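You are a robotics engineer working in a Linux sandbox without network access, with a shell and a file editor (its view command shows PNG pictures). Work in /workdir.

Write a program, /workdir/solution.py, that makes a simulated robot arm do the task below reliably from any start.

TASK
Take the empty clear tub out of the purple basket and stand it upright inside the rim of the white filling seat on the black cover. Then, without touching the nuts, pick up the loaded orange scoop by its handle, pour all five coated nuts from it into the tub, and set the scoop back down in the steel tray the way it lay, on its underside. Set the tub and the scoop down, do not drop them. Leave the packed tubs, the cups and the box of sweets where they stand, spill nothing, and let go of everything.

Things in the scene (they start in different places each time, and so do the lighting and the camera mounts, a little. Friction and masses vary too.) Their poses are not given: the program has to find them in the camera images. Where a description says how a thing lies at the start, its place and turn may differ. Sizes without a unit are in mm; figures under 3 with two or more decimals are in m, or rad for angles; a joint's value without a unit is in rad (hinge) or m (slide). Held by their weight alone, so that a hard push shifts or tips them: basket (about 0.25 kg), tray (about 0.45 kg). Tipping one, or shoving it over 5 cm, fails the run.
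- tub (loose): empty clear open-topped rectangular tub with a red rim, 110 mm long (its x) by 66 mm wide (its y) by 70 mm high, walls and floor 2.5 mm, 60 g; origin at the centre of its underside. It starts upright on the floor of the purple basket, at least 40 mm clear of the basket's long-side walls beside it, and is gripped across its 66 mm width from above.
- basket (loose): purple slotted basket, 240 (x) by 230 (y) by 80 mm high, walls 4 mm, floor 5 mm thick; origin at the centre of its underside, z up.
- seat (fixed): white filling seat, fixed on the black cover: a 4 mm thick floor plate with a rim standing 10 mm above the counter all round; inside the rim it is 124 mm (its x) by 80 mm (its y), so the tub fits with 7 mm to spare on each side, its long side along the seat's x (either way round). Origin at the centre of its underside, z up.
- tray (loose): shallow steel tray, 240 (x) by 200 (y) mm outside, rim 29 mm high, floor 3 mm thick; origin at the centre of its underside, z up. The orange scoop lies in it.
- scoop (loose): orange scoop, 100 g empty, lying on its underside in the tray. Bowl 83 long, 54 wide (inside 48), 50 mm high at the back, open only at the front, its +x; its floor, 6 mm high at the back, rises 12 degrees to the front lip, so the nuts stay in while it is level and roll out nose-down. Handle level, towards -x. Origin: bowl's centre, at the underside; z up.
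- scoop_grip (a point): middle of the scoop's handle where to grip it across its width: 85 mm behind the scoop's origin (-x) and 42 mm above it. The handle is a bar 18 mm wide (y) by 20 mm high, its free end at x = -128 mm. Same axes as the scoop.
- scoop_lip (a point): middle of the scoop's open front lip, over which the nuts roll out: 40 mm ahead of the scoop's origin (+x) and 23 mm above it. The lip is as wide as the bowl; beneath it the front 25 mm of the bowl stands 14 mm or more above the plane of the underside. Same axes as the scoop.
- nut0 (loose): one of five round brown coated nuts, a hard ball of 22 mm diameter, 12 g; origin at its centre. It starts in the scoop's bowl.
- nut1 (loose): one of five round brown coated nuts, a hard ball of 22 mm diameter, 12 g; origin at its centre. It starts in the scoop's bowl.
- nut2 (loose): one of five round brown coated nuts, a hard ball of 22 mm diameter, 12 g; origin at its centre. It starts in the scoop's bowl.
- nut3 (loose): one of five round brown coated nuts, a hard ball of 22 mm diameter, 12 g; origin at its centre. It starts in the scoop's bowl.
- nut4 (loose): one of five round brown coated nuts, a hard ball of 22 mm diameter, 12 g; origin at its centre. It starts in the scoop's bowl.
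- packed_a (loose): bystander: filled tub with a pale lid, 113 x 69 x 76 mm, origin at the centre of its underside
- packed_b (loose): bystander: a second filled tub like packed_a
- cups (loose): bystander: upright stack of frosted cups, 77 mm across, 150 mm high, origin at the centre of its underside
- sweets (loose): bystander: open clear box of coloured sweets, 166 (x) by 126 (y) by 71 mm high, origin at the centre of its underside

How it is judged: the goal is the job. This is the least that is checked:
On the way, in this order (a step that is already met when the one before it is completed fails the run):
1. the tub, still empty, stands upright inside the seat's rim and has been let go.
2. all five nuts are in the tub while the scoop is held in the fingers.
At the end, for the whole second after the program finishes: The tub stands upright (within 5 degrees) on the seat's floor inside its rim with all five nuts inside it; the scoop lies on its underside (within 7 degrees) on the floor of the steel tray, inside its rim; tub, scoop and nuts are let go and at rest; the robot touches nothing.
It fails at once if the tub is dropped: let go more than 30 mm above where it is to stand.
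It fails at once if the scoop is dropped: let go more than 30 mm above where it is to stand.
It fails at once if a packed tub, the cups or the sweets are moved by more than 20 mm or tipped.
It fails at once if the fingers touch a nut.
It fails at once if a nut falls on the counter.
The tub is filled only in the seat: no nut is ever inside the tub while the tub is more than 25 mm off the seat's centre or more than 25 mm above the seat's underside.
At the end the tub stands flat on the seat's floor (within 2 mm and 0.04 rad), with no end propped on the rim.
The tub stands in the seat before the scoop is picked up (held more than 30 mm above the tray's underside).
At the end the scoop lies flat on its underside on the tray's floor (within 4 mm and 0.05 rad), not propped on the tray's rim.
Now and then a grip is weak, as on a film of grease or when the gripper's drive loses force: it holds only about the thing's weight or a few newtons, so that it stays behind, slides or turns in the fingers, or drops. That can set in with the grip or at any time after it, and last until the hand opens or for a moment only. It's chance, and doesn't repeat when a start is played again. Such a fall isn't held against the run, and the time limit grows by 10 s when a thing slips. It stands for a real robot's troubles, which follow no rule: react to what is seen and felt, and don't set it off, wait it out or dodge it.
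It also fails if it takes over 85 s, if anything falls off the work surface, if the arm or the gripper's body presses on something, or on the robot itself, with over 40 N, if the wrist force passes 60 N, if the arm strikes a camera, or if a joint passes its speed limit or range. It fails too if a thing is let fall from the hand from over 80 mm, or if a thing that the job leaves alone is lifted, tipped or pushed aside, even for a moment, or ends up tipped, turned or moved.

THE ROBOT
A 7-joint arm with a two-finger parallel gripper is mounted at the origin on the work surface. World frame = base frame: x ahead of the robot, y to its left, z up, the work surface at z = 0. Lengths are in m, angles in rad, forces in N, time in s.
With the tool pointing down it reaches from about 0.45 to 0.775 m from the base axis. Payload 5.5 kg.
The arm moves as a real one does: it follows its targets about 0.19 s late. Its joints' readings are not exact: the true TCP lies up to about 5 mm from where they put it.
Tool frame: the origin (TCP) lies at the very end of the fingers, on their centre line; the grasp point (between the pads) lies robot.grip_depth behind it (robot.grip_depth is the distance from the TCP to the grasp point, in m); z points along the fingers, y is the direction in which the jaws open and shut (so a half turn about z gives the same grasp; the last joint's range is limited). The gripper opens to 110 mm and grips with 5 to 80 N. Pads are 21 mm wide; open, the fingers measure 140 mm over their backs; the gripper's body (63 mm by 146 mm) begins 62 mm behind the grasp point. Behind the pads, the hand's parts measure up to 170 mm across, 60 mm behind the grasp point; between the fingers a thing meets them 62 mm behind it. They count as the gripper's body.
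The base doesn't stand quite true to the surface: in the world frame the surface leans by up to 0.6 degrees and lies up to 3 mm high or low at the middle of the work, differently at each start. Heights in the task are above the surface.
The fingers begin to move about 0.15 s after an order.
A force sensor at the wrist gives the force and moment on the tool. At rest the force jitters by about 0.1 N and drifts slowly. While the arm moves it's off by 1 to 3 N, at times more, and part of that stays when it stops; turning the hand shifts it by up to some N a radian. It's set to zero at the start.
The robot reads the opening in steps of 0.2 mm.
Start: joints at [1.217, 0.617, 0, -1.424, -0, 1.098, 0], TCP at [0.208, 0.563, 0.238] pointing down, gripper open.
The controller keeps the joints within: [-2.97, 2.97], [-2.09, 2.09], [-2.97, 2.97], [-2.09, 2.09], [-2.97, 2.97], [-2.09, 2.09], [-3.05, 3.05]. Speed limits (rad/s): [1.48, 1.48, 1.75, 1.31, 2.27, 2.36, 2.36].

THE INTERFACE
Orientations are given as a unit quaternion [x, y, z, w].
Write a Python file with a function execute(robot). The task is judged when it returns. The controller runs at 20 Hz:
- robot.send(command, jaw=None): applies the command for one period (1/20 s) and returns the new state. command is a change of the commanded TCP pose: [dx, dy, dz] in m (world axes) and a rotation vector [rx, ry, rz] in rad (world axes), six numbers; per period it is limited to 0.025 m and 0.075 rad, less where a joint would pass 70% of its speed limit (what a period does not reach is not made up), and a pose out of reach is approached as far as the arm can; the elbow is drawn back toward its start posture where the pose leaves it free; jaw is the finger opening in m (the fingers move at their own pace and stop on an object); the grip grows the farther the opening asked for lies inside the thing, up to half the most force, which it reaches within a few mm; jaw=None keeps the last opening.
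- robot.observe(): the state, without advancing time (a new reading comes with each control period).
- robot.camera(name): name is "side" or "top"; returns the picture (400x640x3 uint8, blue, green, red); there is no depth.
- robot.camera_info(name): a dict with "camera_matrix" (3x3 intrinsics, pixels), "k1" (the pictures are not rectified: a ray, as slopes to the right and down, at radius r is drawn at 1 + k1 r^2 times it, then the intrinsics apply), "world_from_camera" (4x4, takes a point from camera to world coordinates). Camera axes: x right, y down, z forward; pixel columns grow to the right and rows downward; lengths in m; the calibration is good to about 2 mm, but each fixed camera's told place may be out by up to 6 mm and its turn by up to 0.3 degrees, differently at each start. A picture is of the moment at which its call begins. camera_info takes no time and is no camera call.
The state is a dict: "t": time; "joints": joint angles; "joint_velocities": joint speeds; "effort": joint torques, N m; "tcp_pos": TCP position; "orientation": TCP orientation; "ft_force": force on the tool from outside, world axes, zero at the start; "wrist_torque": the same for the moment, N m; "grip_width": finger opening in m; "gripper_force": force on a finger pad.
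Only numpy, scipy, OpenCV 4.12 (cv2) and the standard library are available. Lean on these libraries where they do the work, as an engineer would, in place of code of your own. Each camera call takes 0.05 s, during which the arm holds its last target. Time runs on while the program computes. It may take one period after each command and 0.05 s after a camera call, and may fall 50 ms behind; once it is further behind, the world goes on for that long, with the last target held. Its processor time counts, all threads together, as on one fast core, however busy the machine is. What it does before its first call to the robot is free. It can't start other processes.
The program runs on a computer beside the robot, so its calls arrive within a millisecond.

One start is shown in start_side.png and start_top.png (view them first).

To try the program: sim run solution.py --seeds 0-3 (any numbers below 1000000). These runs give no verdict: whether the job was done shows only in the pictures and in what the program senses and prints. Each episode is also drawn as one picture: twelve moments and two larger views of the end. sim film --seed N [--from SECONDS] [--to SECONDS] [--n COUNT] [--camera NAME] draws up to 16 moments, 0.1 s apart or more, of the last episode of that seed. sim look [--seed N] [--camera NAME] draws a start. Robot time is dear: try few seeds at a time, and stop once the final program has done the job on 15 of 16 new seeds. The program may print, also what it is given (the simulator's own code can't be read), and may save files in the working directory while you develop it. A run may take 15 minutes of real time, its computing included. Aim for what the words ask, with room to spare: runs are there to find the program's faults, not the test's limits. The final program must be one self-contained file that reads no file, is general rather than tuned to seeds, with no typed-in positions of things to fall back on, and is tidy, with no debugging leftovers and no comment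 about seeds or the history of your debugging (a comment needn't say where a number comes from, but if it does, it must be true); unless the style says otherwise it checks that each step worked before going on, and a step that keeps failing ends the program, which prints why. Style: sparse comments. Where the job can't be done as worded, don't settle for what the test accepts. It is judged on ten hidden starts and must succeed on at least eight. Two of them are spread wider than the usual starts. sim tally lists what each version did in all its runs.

View /workdir/start_side.png

View /workdir/start_top.png

```bash
cd /workdir; ls -la; sim --help; sim run --help; sim look --help; sim film --help; nproc; python3 -V
```

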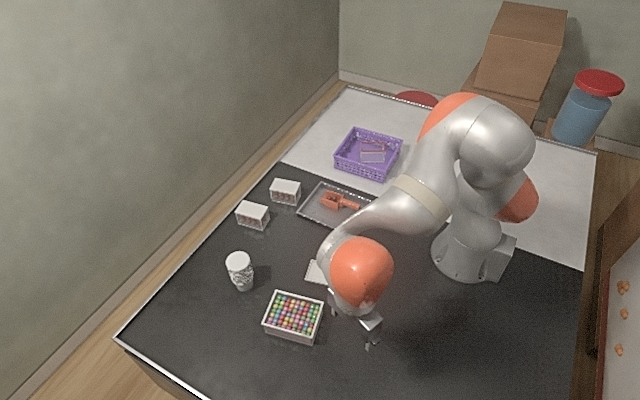

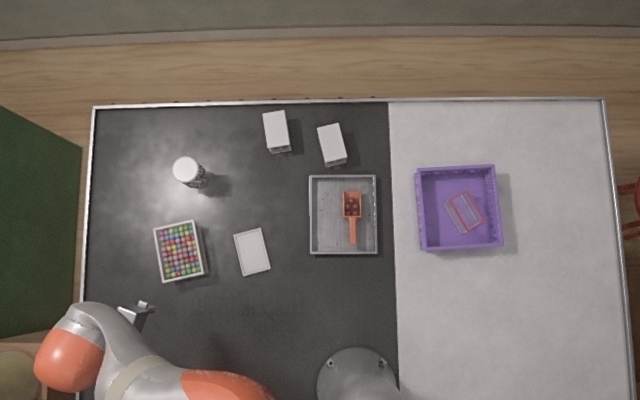

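```text
total 692
drwxr-xr-x  3 agent agent   4096 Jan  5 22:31 .
drwxr-xr-x 23 root  root    4096 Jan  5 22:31 ..
drwxr-xr-x  2 agent agent   4096 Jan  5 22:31 pics
-rw-r--r--  1 agent agent 389200 Jan  1  1970 start_side.png
-rw-r--r--  1 agent agent 301532 Jan  1  1970 start_top.png
usage: sim [-h] {run,look,film,tally} ...

positional arguments:
  {run,look,film,tally}

options:
  -h, --help            show this help message and exit
usage: sim run [-h] [--seeds SEEDS] [--film] program

positional arguments:
  program

options:
  -h, --help     show this help message and exit
  --seeds SEEDS
  --film
usage: sim look [-h] [--seed SEED] [--camera CAMERA]

options:
  -h, --help       show this help message and exit
  --seed SEED
  --camera CAMERA
usage: sim film [-h] [--seed SEED] [--from START] [--to STOP] [--n N]
                [--camera CAMERA]

options:
  -h, --help       show this help message and exit
  --seed SEED
  --from START
  --to STOP
  --n N
  --camera CAMERA
4
Python 3.13.15
```

```bash
cd /workdir; mkdir -p data; cat > cap.py <<'E'
import numpy as np, cv2, pickle, os, time
def execute(robot):
    s=robot.observe()
    d={'s':s,'gd':robot.grip_depth}
    for c in('top','side'):
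        d[c+'_info']=robot.camera_info(c)
        d[c]=[robot.camera(c) for _ in range(4)]
    n=int(abs(d['top_info']['world_from_camera'][0][3])*1e7)
    pickle.dump(d,open(f'/workdir/data/cap_{n}.pkl','wb'))
    print(n,s,robot.grip_depth,d['top_info'],d['side_info'],[a for a in dir(robot) if a[0]!='_'])
E
time sim run cap.py --seeds 0-3; sim look --seed 5; ls pics data; python3 -c "import cv2,scipy,matplotlib"
```

```text
seed 0: ran (1.7 s)
  peaks (forces smoothed over 0.04 s; joint_speed as a share of its limit): {'wrist_N': 0.02, 'joint_speed': 0.0}
  printed:
    3499355 {'t': 0.0, 'joints': array([ 1.21699373e+00,  6.17296665e-01,  1.20362135e-05, -1.42439719e+00,
            2.99050280e-08,  1.09828533e+00,  1.18304811e-05]), 'joint_velocities': array([-0.00150956, -0.00067561, -0.00110871, -0.00011247,  0.00054207,
            0.00223784,  0.00032987]), 'effort': array([-1.49844319e-01, -6.04135466e+01, -6.36449099e-01,  2.45432597e+01,
           -6.44142823e-01,  4.14794876e-02,  1.41950860e-02]), 'tcp_pos': array([0.20788511, 0.56286938, 0.23751326]), 'orientation': array([-5.71633752e-01,  8.20508502e-01,  4.64033039e-04,  6.59927279e-04]), 'ft_force': array([0., 0., 0.]), 'wrist_torque': array([-0.00209853, -0.00135741, -0.00315653]), 'gripper_force': 0.0, 'grip_width': 0.110549} 0.0125 {'camera_matrix': array([[437.45012841,   0.        , 324.49641935],
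           [  0.        , 437.45012841, 205.31020007],
           [  0.        ,   0.        ,   1.        ]]), 'k1': -0.06399104269886598, 'world_from_camera': array([[-0.00731059, -0.98661935,  0.16287671,  0.3499356 ],
           [-0.99996397,  0.00791549,  0.00306523,  0.07852219],
           [-0.00431346, -0.16284844, -0.98664167,  1.38233738],
           [ 0.        ,  0.        ,  0.        ,  1.        ]])} {'camera_matrix': array([[391.87953358,   0.        , 320.09057463],
           [  0.        , 391.87953358, 201.92683444],
           [  0.        ,   0.        ,   1.        ]]), 'k1': -0.010272514282142133, 'world_from_camera': array([[-0.85933962, -0.38466314,  0.33700102,  0.03972241],
           [-0.51129854,  0.63276671, -0.58153254,  0.99455298],
           [ 0.01045111, -0.67204208, -0.7404392 ,  1.21429232],
           [ 0.        ,  0.        ,  0.        ,  1.        ]])} ['IKError', 'camera', 'camera_info', 'grip_depth', 'observe', 'send']
seed 1: ran (1.7 s)
  peaks (forces smoothed over 0.04 s; joint_speed as a share of its limit): {'wrist_N': 0.03, 'joint_speed': 0.0}
  printed:
    3429176 {'t': 0.0, 'joints': array([ 1.21700135e+00,  6.17303638e-01,  1.50644851e-06, -1.42440479e+00,
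            2.19151452e-06,  1.09830558e+00, -3.11793494e-06]), 'joint_velocities': array([-1.25946551e-03, -3.91470781e-05,  1.42080825e-03,  8.23210847e-04,
            7.33581512e-04,  2.34739863e-04,  5.11103581e-04]), 'effort': array([-4.81221305e-01, -6.01080999e+01, -7.84380571e-01,  2.46983615e+01,
           -6.49400245e-01,  1.82890478e-02,  1.38632108e-02]), 'tcp_pos': array([0.20788233, 0.56285961, 0.23750635]), 'orientation': array([-5.71639094e-01,  8.20504798e-01,  4.52365691e-04,  6.46838539e-04]), 'ft_force': array([0., 0., 0.]), 'wrist_torque': array([ 0.00311489, -0.00712673,  0.00210852]), 'gripper_force': 0.0, 'grip_width': 0.110549} 0.0125 {'camera_matrix': array([[437.45012841,   0.        , 324.49641935],
           [  0.        , 437.45012841, 205.31020007],
           [  0.        ,   0.        ,   1.        ]]), 'k1': -0.06399104269886598, 'world_from_camera': array([[-2.02705515e-02, -9.86741758e-01,  1.61027348e-01,
             3.42917694e-01],
           [-9.99790220e-01,  2.04787857e-02, -3.66559721e-04,
             9.72389504e-02],
           [-2.93594476e-03, -1.61000998e-01, -9.86949877e-01,
             1.40312647e+00],
           [ 0.00000000e+00,  0.00000000e+00,  0.00000000e+00,
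             1.00000000e+00]])} {'camera_matrix': array([[391.87953358,   0.        , 320.09057463],
           [  0.        , 391.87953358, 201.92683444],
           [  0.        ,   0.        ,   1.        ]]), 'k1': -0.010272514282142133, 'world_from_camera': array([[-0.87603402, -0.35382799,  0.32767386,  0.04885766],
           [-0.48220452,  0.6519507 , -0.58518295,  1.01663587],
           [-0.00657309, -0.67064599, -0.74174844,  1.22563546],
           [ 0.        ,  0.        ,  0.        ,  1.        ]])} ['IKError', 'camera', 'camera_info', 'grip_depth', 'observe', 'send']
seed 2: ran (1.7 s)
  peaks (forces smoothed over 0.04 s; joint_speed as a share of its limit): {'wrist_N': 0.03, 'joint_speed': 0.0}
  printed:
    3400918 {'t': 0.0, 'joints': array([ 1.21701170e+00,  6.17303894e-01,  6.17205347e-06, -1.42439791e+00,
           -6.12975747e-06,  1.09831172e+00,  1.81869603e-06]), 'joint_velocities': array([ 8.62368098e-04,  4.28849009e-04,  7.98177494e-04, -1.34704531e-03,
            6.45095463e-04, -3.44476098e-04,  8.22913160e-05]), 'effort': array([-6.88226700e-02, -6.04772580e+01, -6.13103741e-01,  2.45115331e+01,
           -6.35080459e-01,  4.92036728e-02, -2.42689542e-03]), 'tcp_pos': array([0.20787652, 0.56286328, 0.23750865]), 'orientation': array([-5.71644427e-01,  8.20501082e-01,  4.50575748e-04,  6.48377581e-04]), 'ft_force': array([0., 0., 0.]), 'wrist_torque': array([ 0.00078448,  0.00409266, -0.00222902]), 'gripper_force': 0.0, 'grip_width': 0.110549} 0.0125 {'camera_matrix': array([[437.45012841,   0.        , 324.49641935],
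           [  0.        , 437.45012841, 205.31020007],
           [  0.        ,   0.        ,   1.        ]]), 'k1': -0.06399104269886598, 'world_from_camera': array([[ 0.01197515, -0.98573057,  0.16790428,  0.3400919 ],
           [-0.99978608, -0.01463534, -0.01461496,  0.10317694],
           [ 0.01686375, -0.16769335, -0.98569496,  1.40739439],
           [ 0.        ,  0.        ,  0.        ,  1.        ]])} {'camera_matrix': array([[391.87953358,   0.        , 320.09057463],
           [  0.        , 391.87953358, 201.92683444],
           [  0.        ,   0.        ,   1.        ]]), 'k1': -0.010272514282142133, 'world_from_camera': array([[-0.86306487, -0.3726195 ,  0.34098934,  0.03358491],
           [-0.50508715,  0.63996939, -0.57907353,  1.01039138],
           [-0.00244865, -0.67200736, -0.74054042,  1.2490549 ],
           [ 0.        ,  0.        ,  0.        ,  1.        ]])} ['IKError', 'camera', 'camera_info', 'grip_depth', 'observe', 'send']
seed 3: ran (1.7 s)
  peaks (forces smoothed over 0.04 s; joint_speed as a share of its limit): {'wrist_N': 0.04, 'joint_speed': 0.0}
  printed:
    3427058 {'t': 0.0, 'joints': array([ 1.21700420e+00,  6.17302496e-01, -1.37850675e-06, -1.42439883e+00,
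            1.23939826e-05,  1.09830145e+00,  4.18113172e-06]), 'joint_velocities': array([ 1.71099112e-04,  7.83799495e-04, -2.79547134e-04, -8.05833412e-04,
            4.62773999e-05, -7.26575669e-04, -1.59406915e-05]), 'effort': array([ 4.91982652e-01, -6.04345935e+01, -3.37280507e-01,  2.45133260e+01,
           -6.08172829e-01,  5.50406209e-02,  1.72146554e-02]), 'tcp_pos': array([0.20788125, 0.56286436, 0.23750916]), 'orientation': array([-5.71634399e-01,  8.20508064e-01,  4.58621179e-04,  6.49323273e-04]), 'ft_force': array([0., 0., 0.]), 'wrist_torque': array([-0.0020731 , -0.00288198, -0.00440705]), 'gripper_force': 0.0, 'grip_width': 0.110549} 0.0125 {'camera_matrix': array([[437.45012841,   0.        , 324.49641935],
           [  0.        , 437.45012841, 205.31020007],
           [  0.        ,   0.        ,   1.        ]]), 'k1': -0.06399104269886598, 'world_from_camera': array([[ 0.02326553, -0.98831857,  0.1506158 ,  0.34270582],
           [-0.99970051, -0.02185549,  0.0110106 ,  0.09290184],
           [-0.0075902 , -0.15082686, -0.98853106,  1.40252012],
           [ 0.        ,  0.        ,  0.        ,  1.        ]])} {'camera_matrix': array([[391.87953358,   0.        , 320.09057463],
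           [  0.        , 391.87953358, 201.92683444],
           [  0.        ,   0.        ,   1.        ]]), 'k1': -0.010272514282142133, 'world_from_camera': array([[-0.86630676, -0.35816374,  0.34818289,  0.00709823],
           [-0.49951052,  0.62305355, -0.60190823,  1.02168341],
           [-0.00135488, -0.69535819, -0.71866206,  1.2020777 ],
           [ 0.        ,  0.        ,  0.        ,  1.        ]])} ['IKError', 'camera', 'camera_info', 'grip_depth', 'observe', 'send']
4 run
picture: /workdir/pics/look_1.png
data:
cap_3400918.pkl
cap_3427058.pkl
cap_3429176.pkl
cap_3499355.pkl

pics:
look_1.png

real	0m6.427s
user	0m0.033s
sys	0m0.008s
Traceback (most recent call last):
  File "<string>", line 1, in <module>
    import cv2,scipy,matplotlib
ModuleNotFoundError: No module named 'matplotlib'
```

```bash
cd /workdir; cat > v.py <<'E'
import pickle,glob,cv2,numpy as np
fs=sorted(glob.glob('data/cap*'))
T=[];S=[]
for f in fs:
    d=pickle.load(open(f,'rb'))
    print(np.std(np.array(d['top'],float),0).mean())
    t=np.mean(d['top'],0).astype('uint8');s=np.mean(d['side'],0).astype('uint8')
    T.append(cv2.resize(t[120:310,190:530],None,fx=3,fy=3,interpolation=cv2.INTER_CUBIC))
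    S.append(cv2.resize(s[110:310,220:430],None,fx=4,fy=4,interpolation=cv2.INTER_CUBIC))
cv2.imwrite('pics/t.png',np.vstack([np.hstack(T[:2]),np.hstack(T[2:])]))
cv2.imwrite('pics/s.png',np.vstack([np.hstack(S[:2]),np.hstack(S[2:])]))
E
python3 v.py; for i in 6 7 8 9 10 11 12 13 14 15 16 17; do sim look --seed $i --camera top; done; sim tally
```

View /workdir/pics/t.png

View /workdir/pics/s.png

View /workdir/pics/look_1.png

```text
1.2232576700317557
1.1974679051545447
1.1493727510312353
1.188827698029967
picture: /workdir/pics/look_2.png
picture: /workdir/pics/look_3.png
picture: /workdir/pics/look_4.png
picture: /workdir/pics/look_5.png
picture: /workdir/pics/look_6.png
picture: /workdir/pics/look_7.png
picture: /workdir/pics/look_8.png
picture: /workdir/pics/look_9.png
picture: /workdir/pics/look_10.png
picture: /workdir/pics/look_11.png
picture: /workdir/pics/look_12.png
picture: /workdir/pics/look_13.png
version 1, cap.py: 4 runs, on seeds 0-3; peak wrist force 0 N, highest fall 0 mm, largest shift of a thing to be left alone 0 mm
The program as it stands hasn't run.
```

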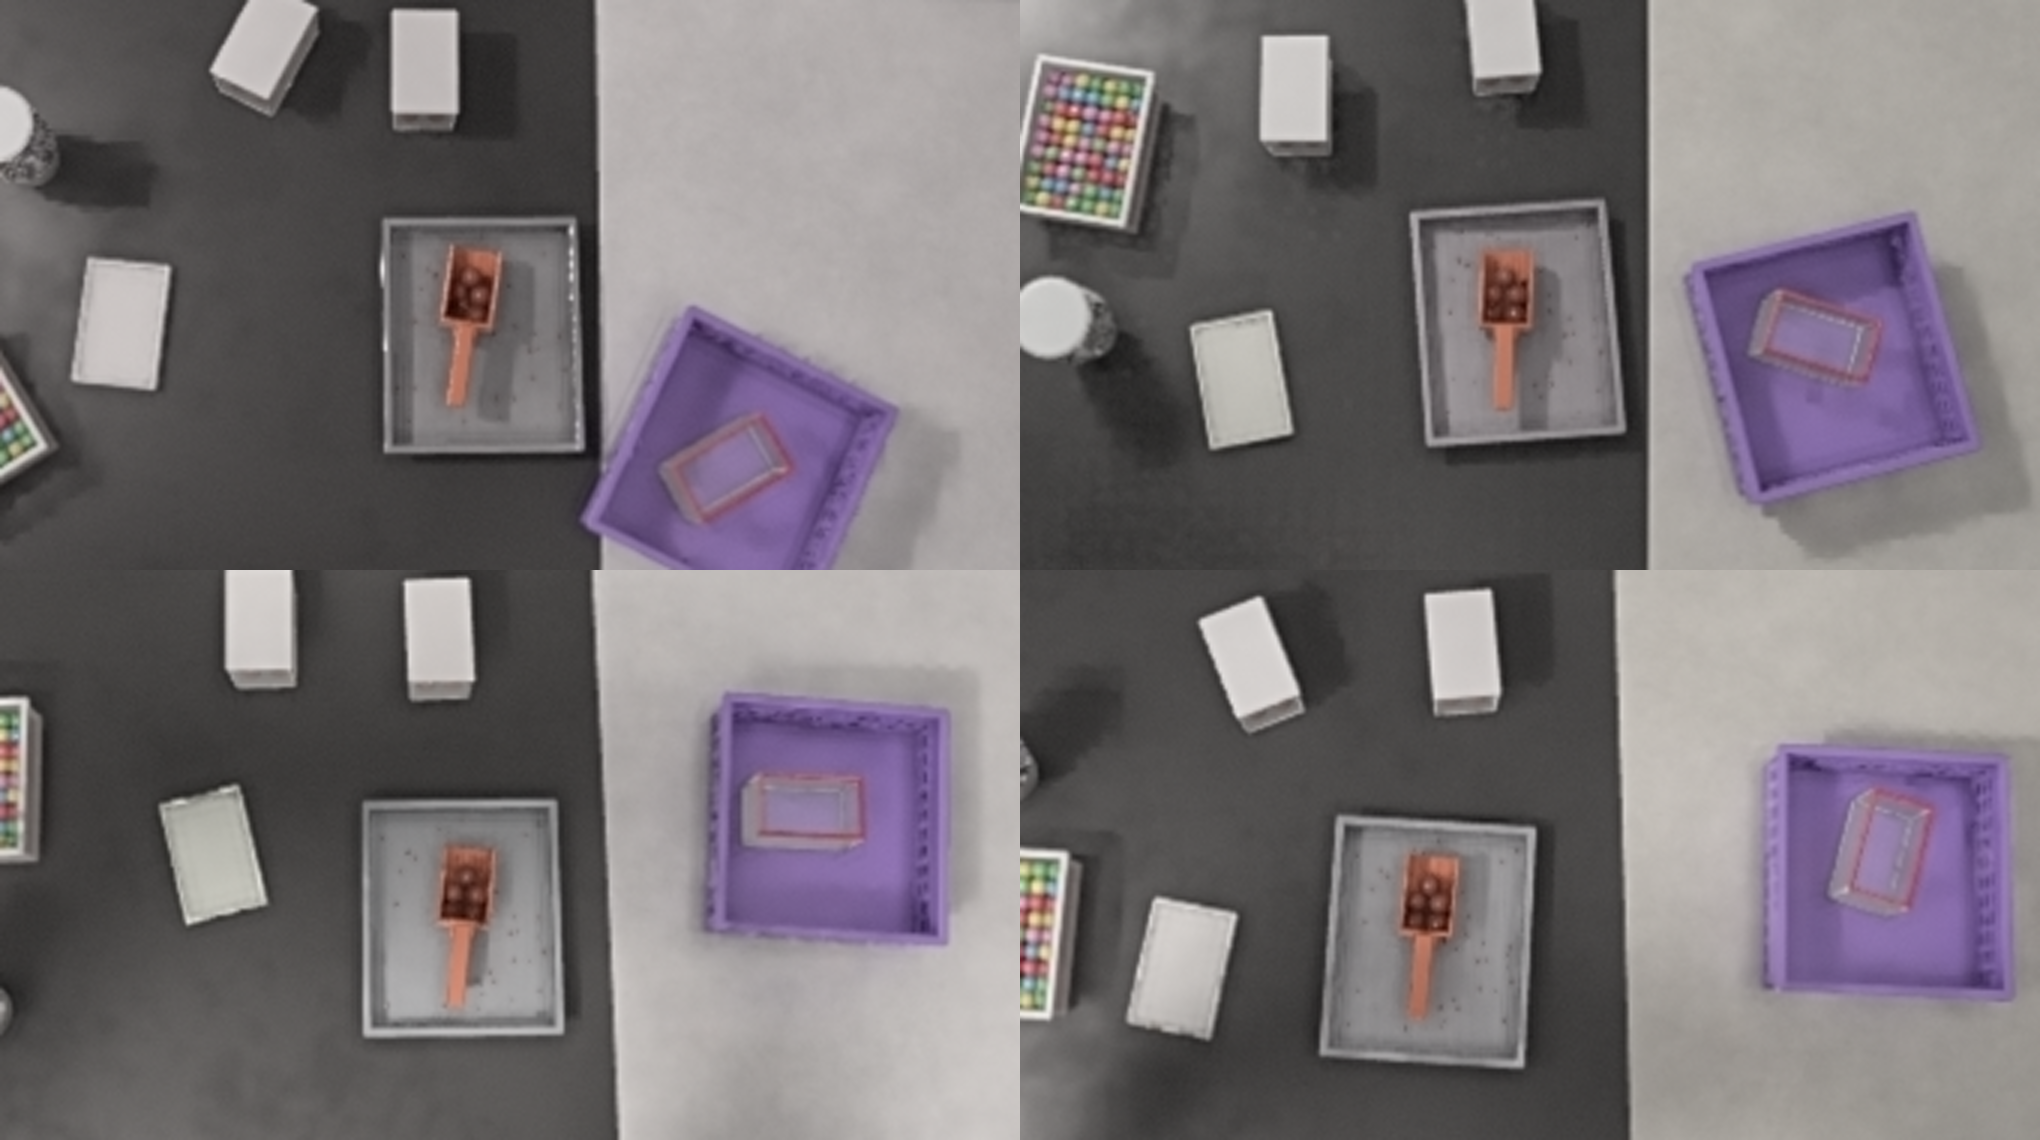

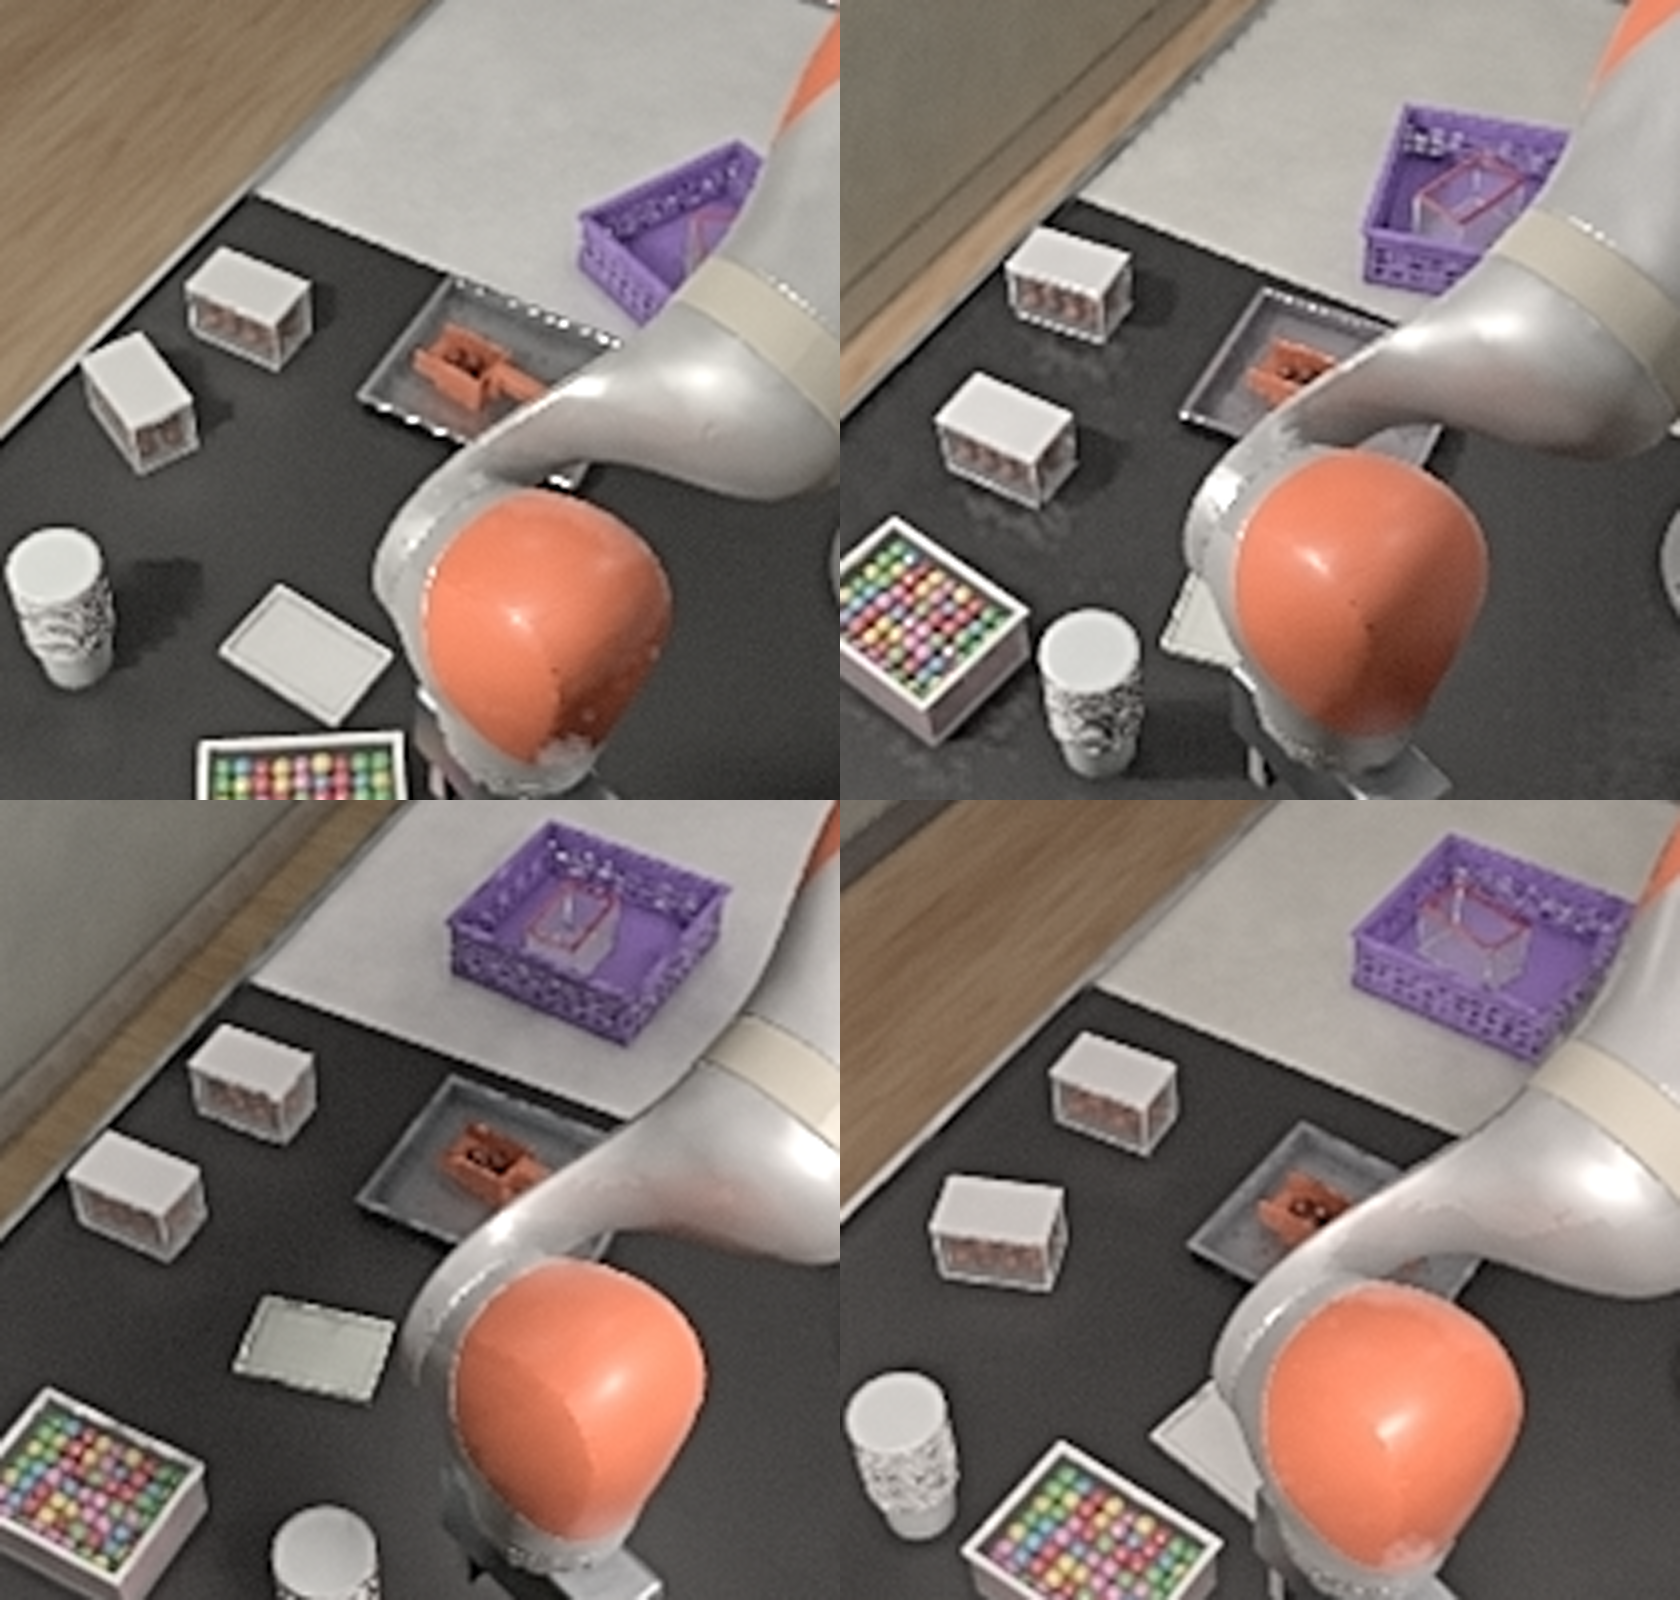

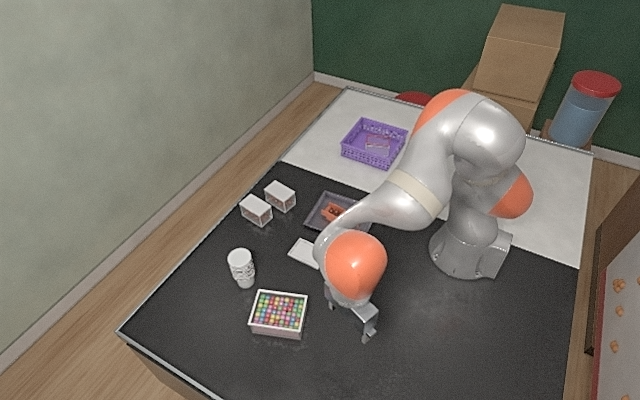

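```bash
cd /workdir; python3 -c "
import cv2,numpy as np
I=[cv2.imread(f'pics/look_{i}.png')[60:400] for i in range(2,14)]
cv2.imwrite('pics/t.png',np.vstack([np.hstack(I[i:i+3]) for i in range(0,12,3)]))"
```

View /workdir/pics/t.png

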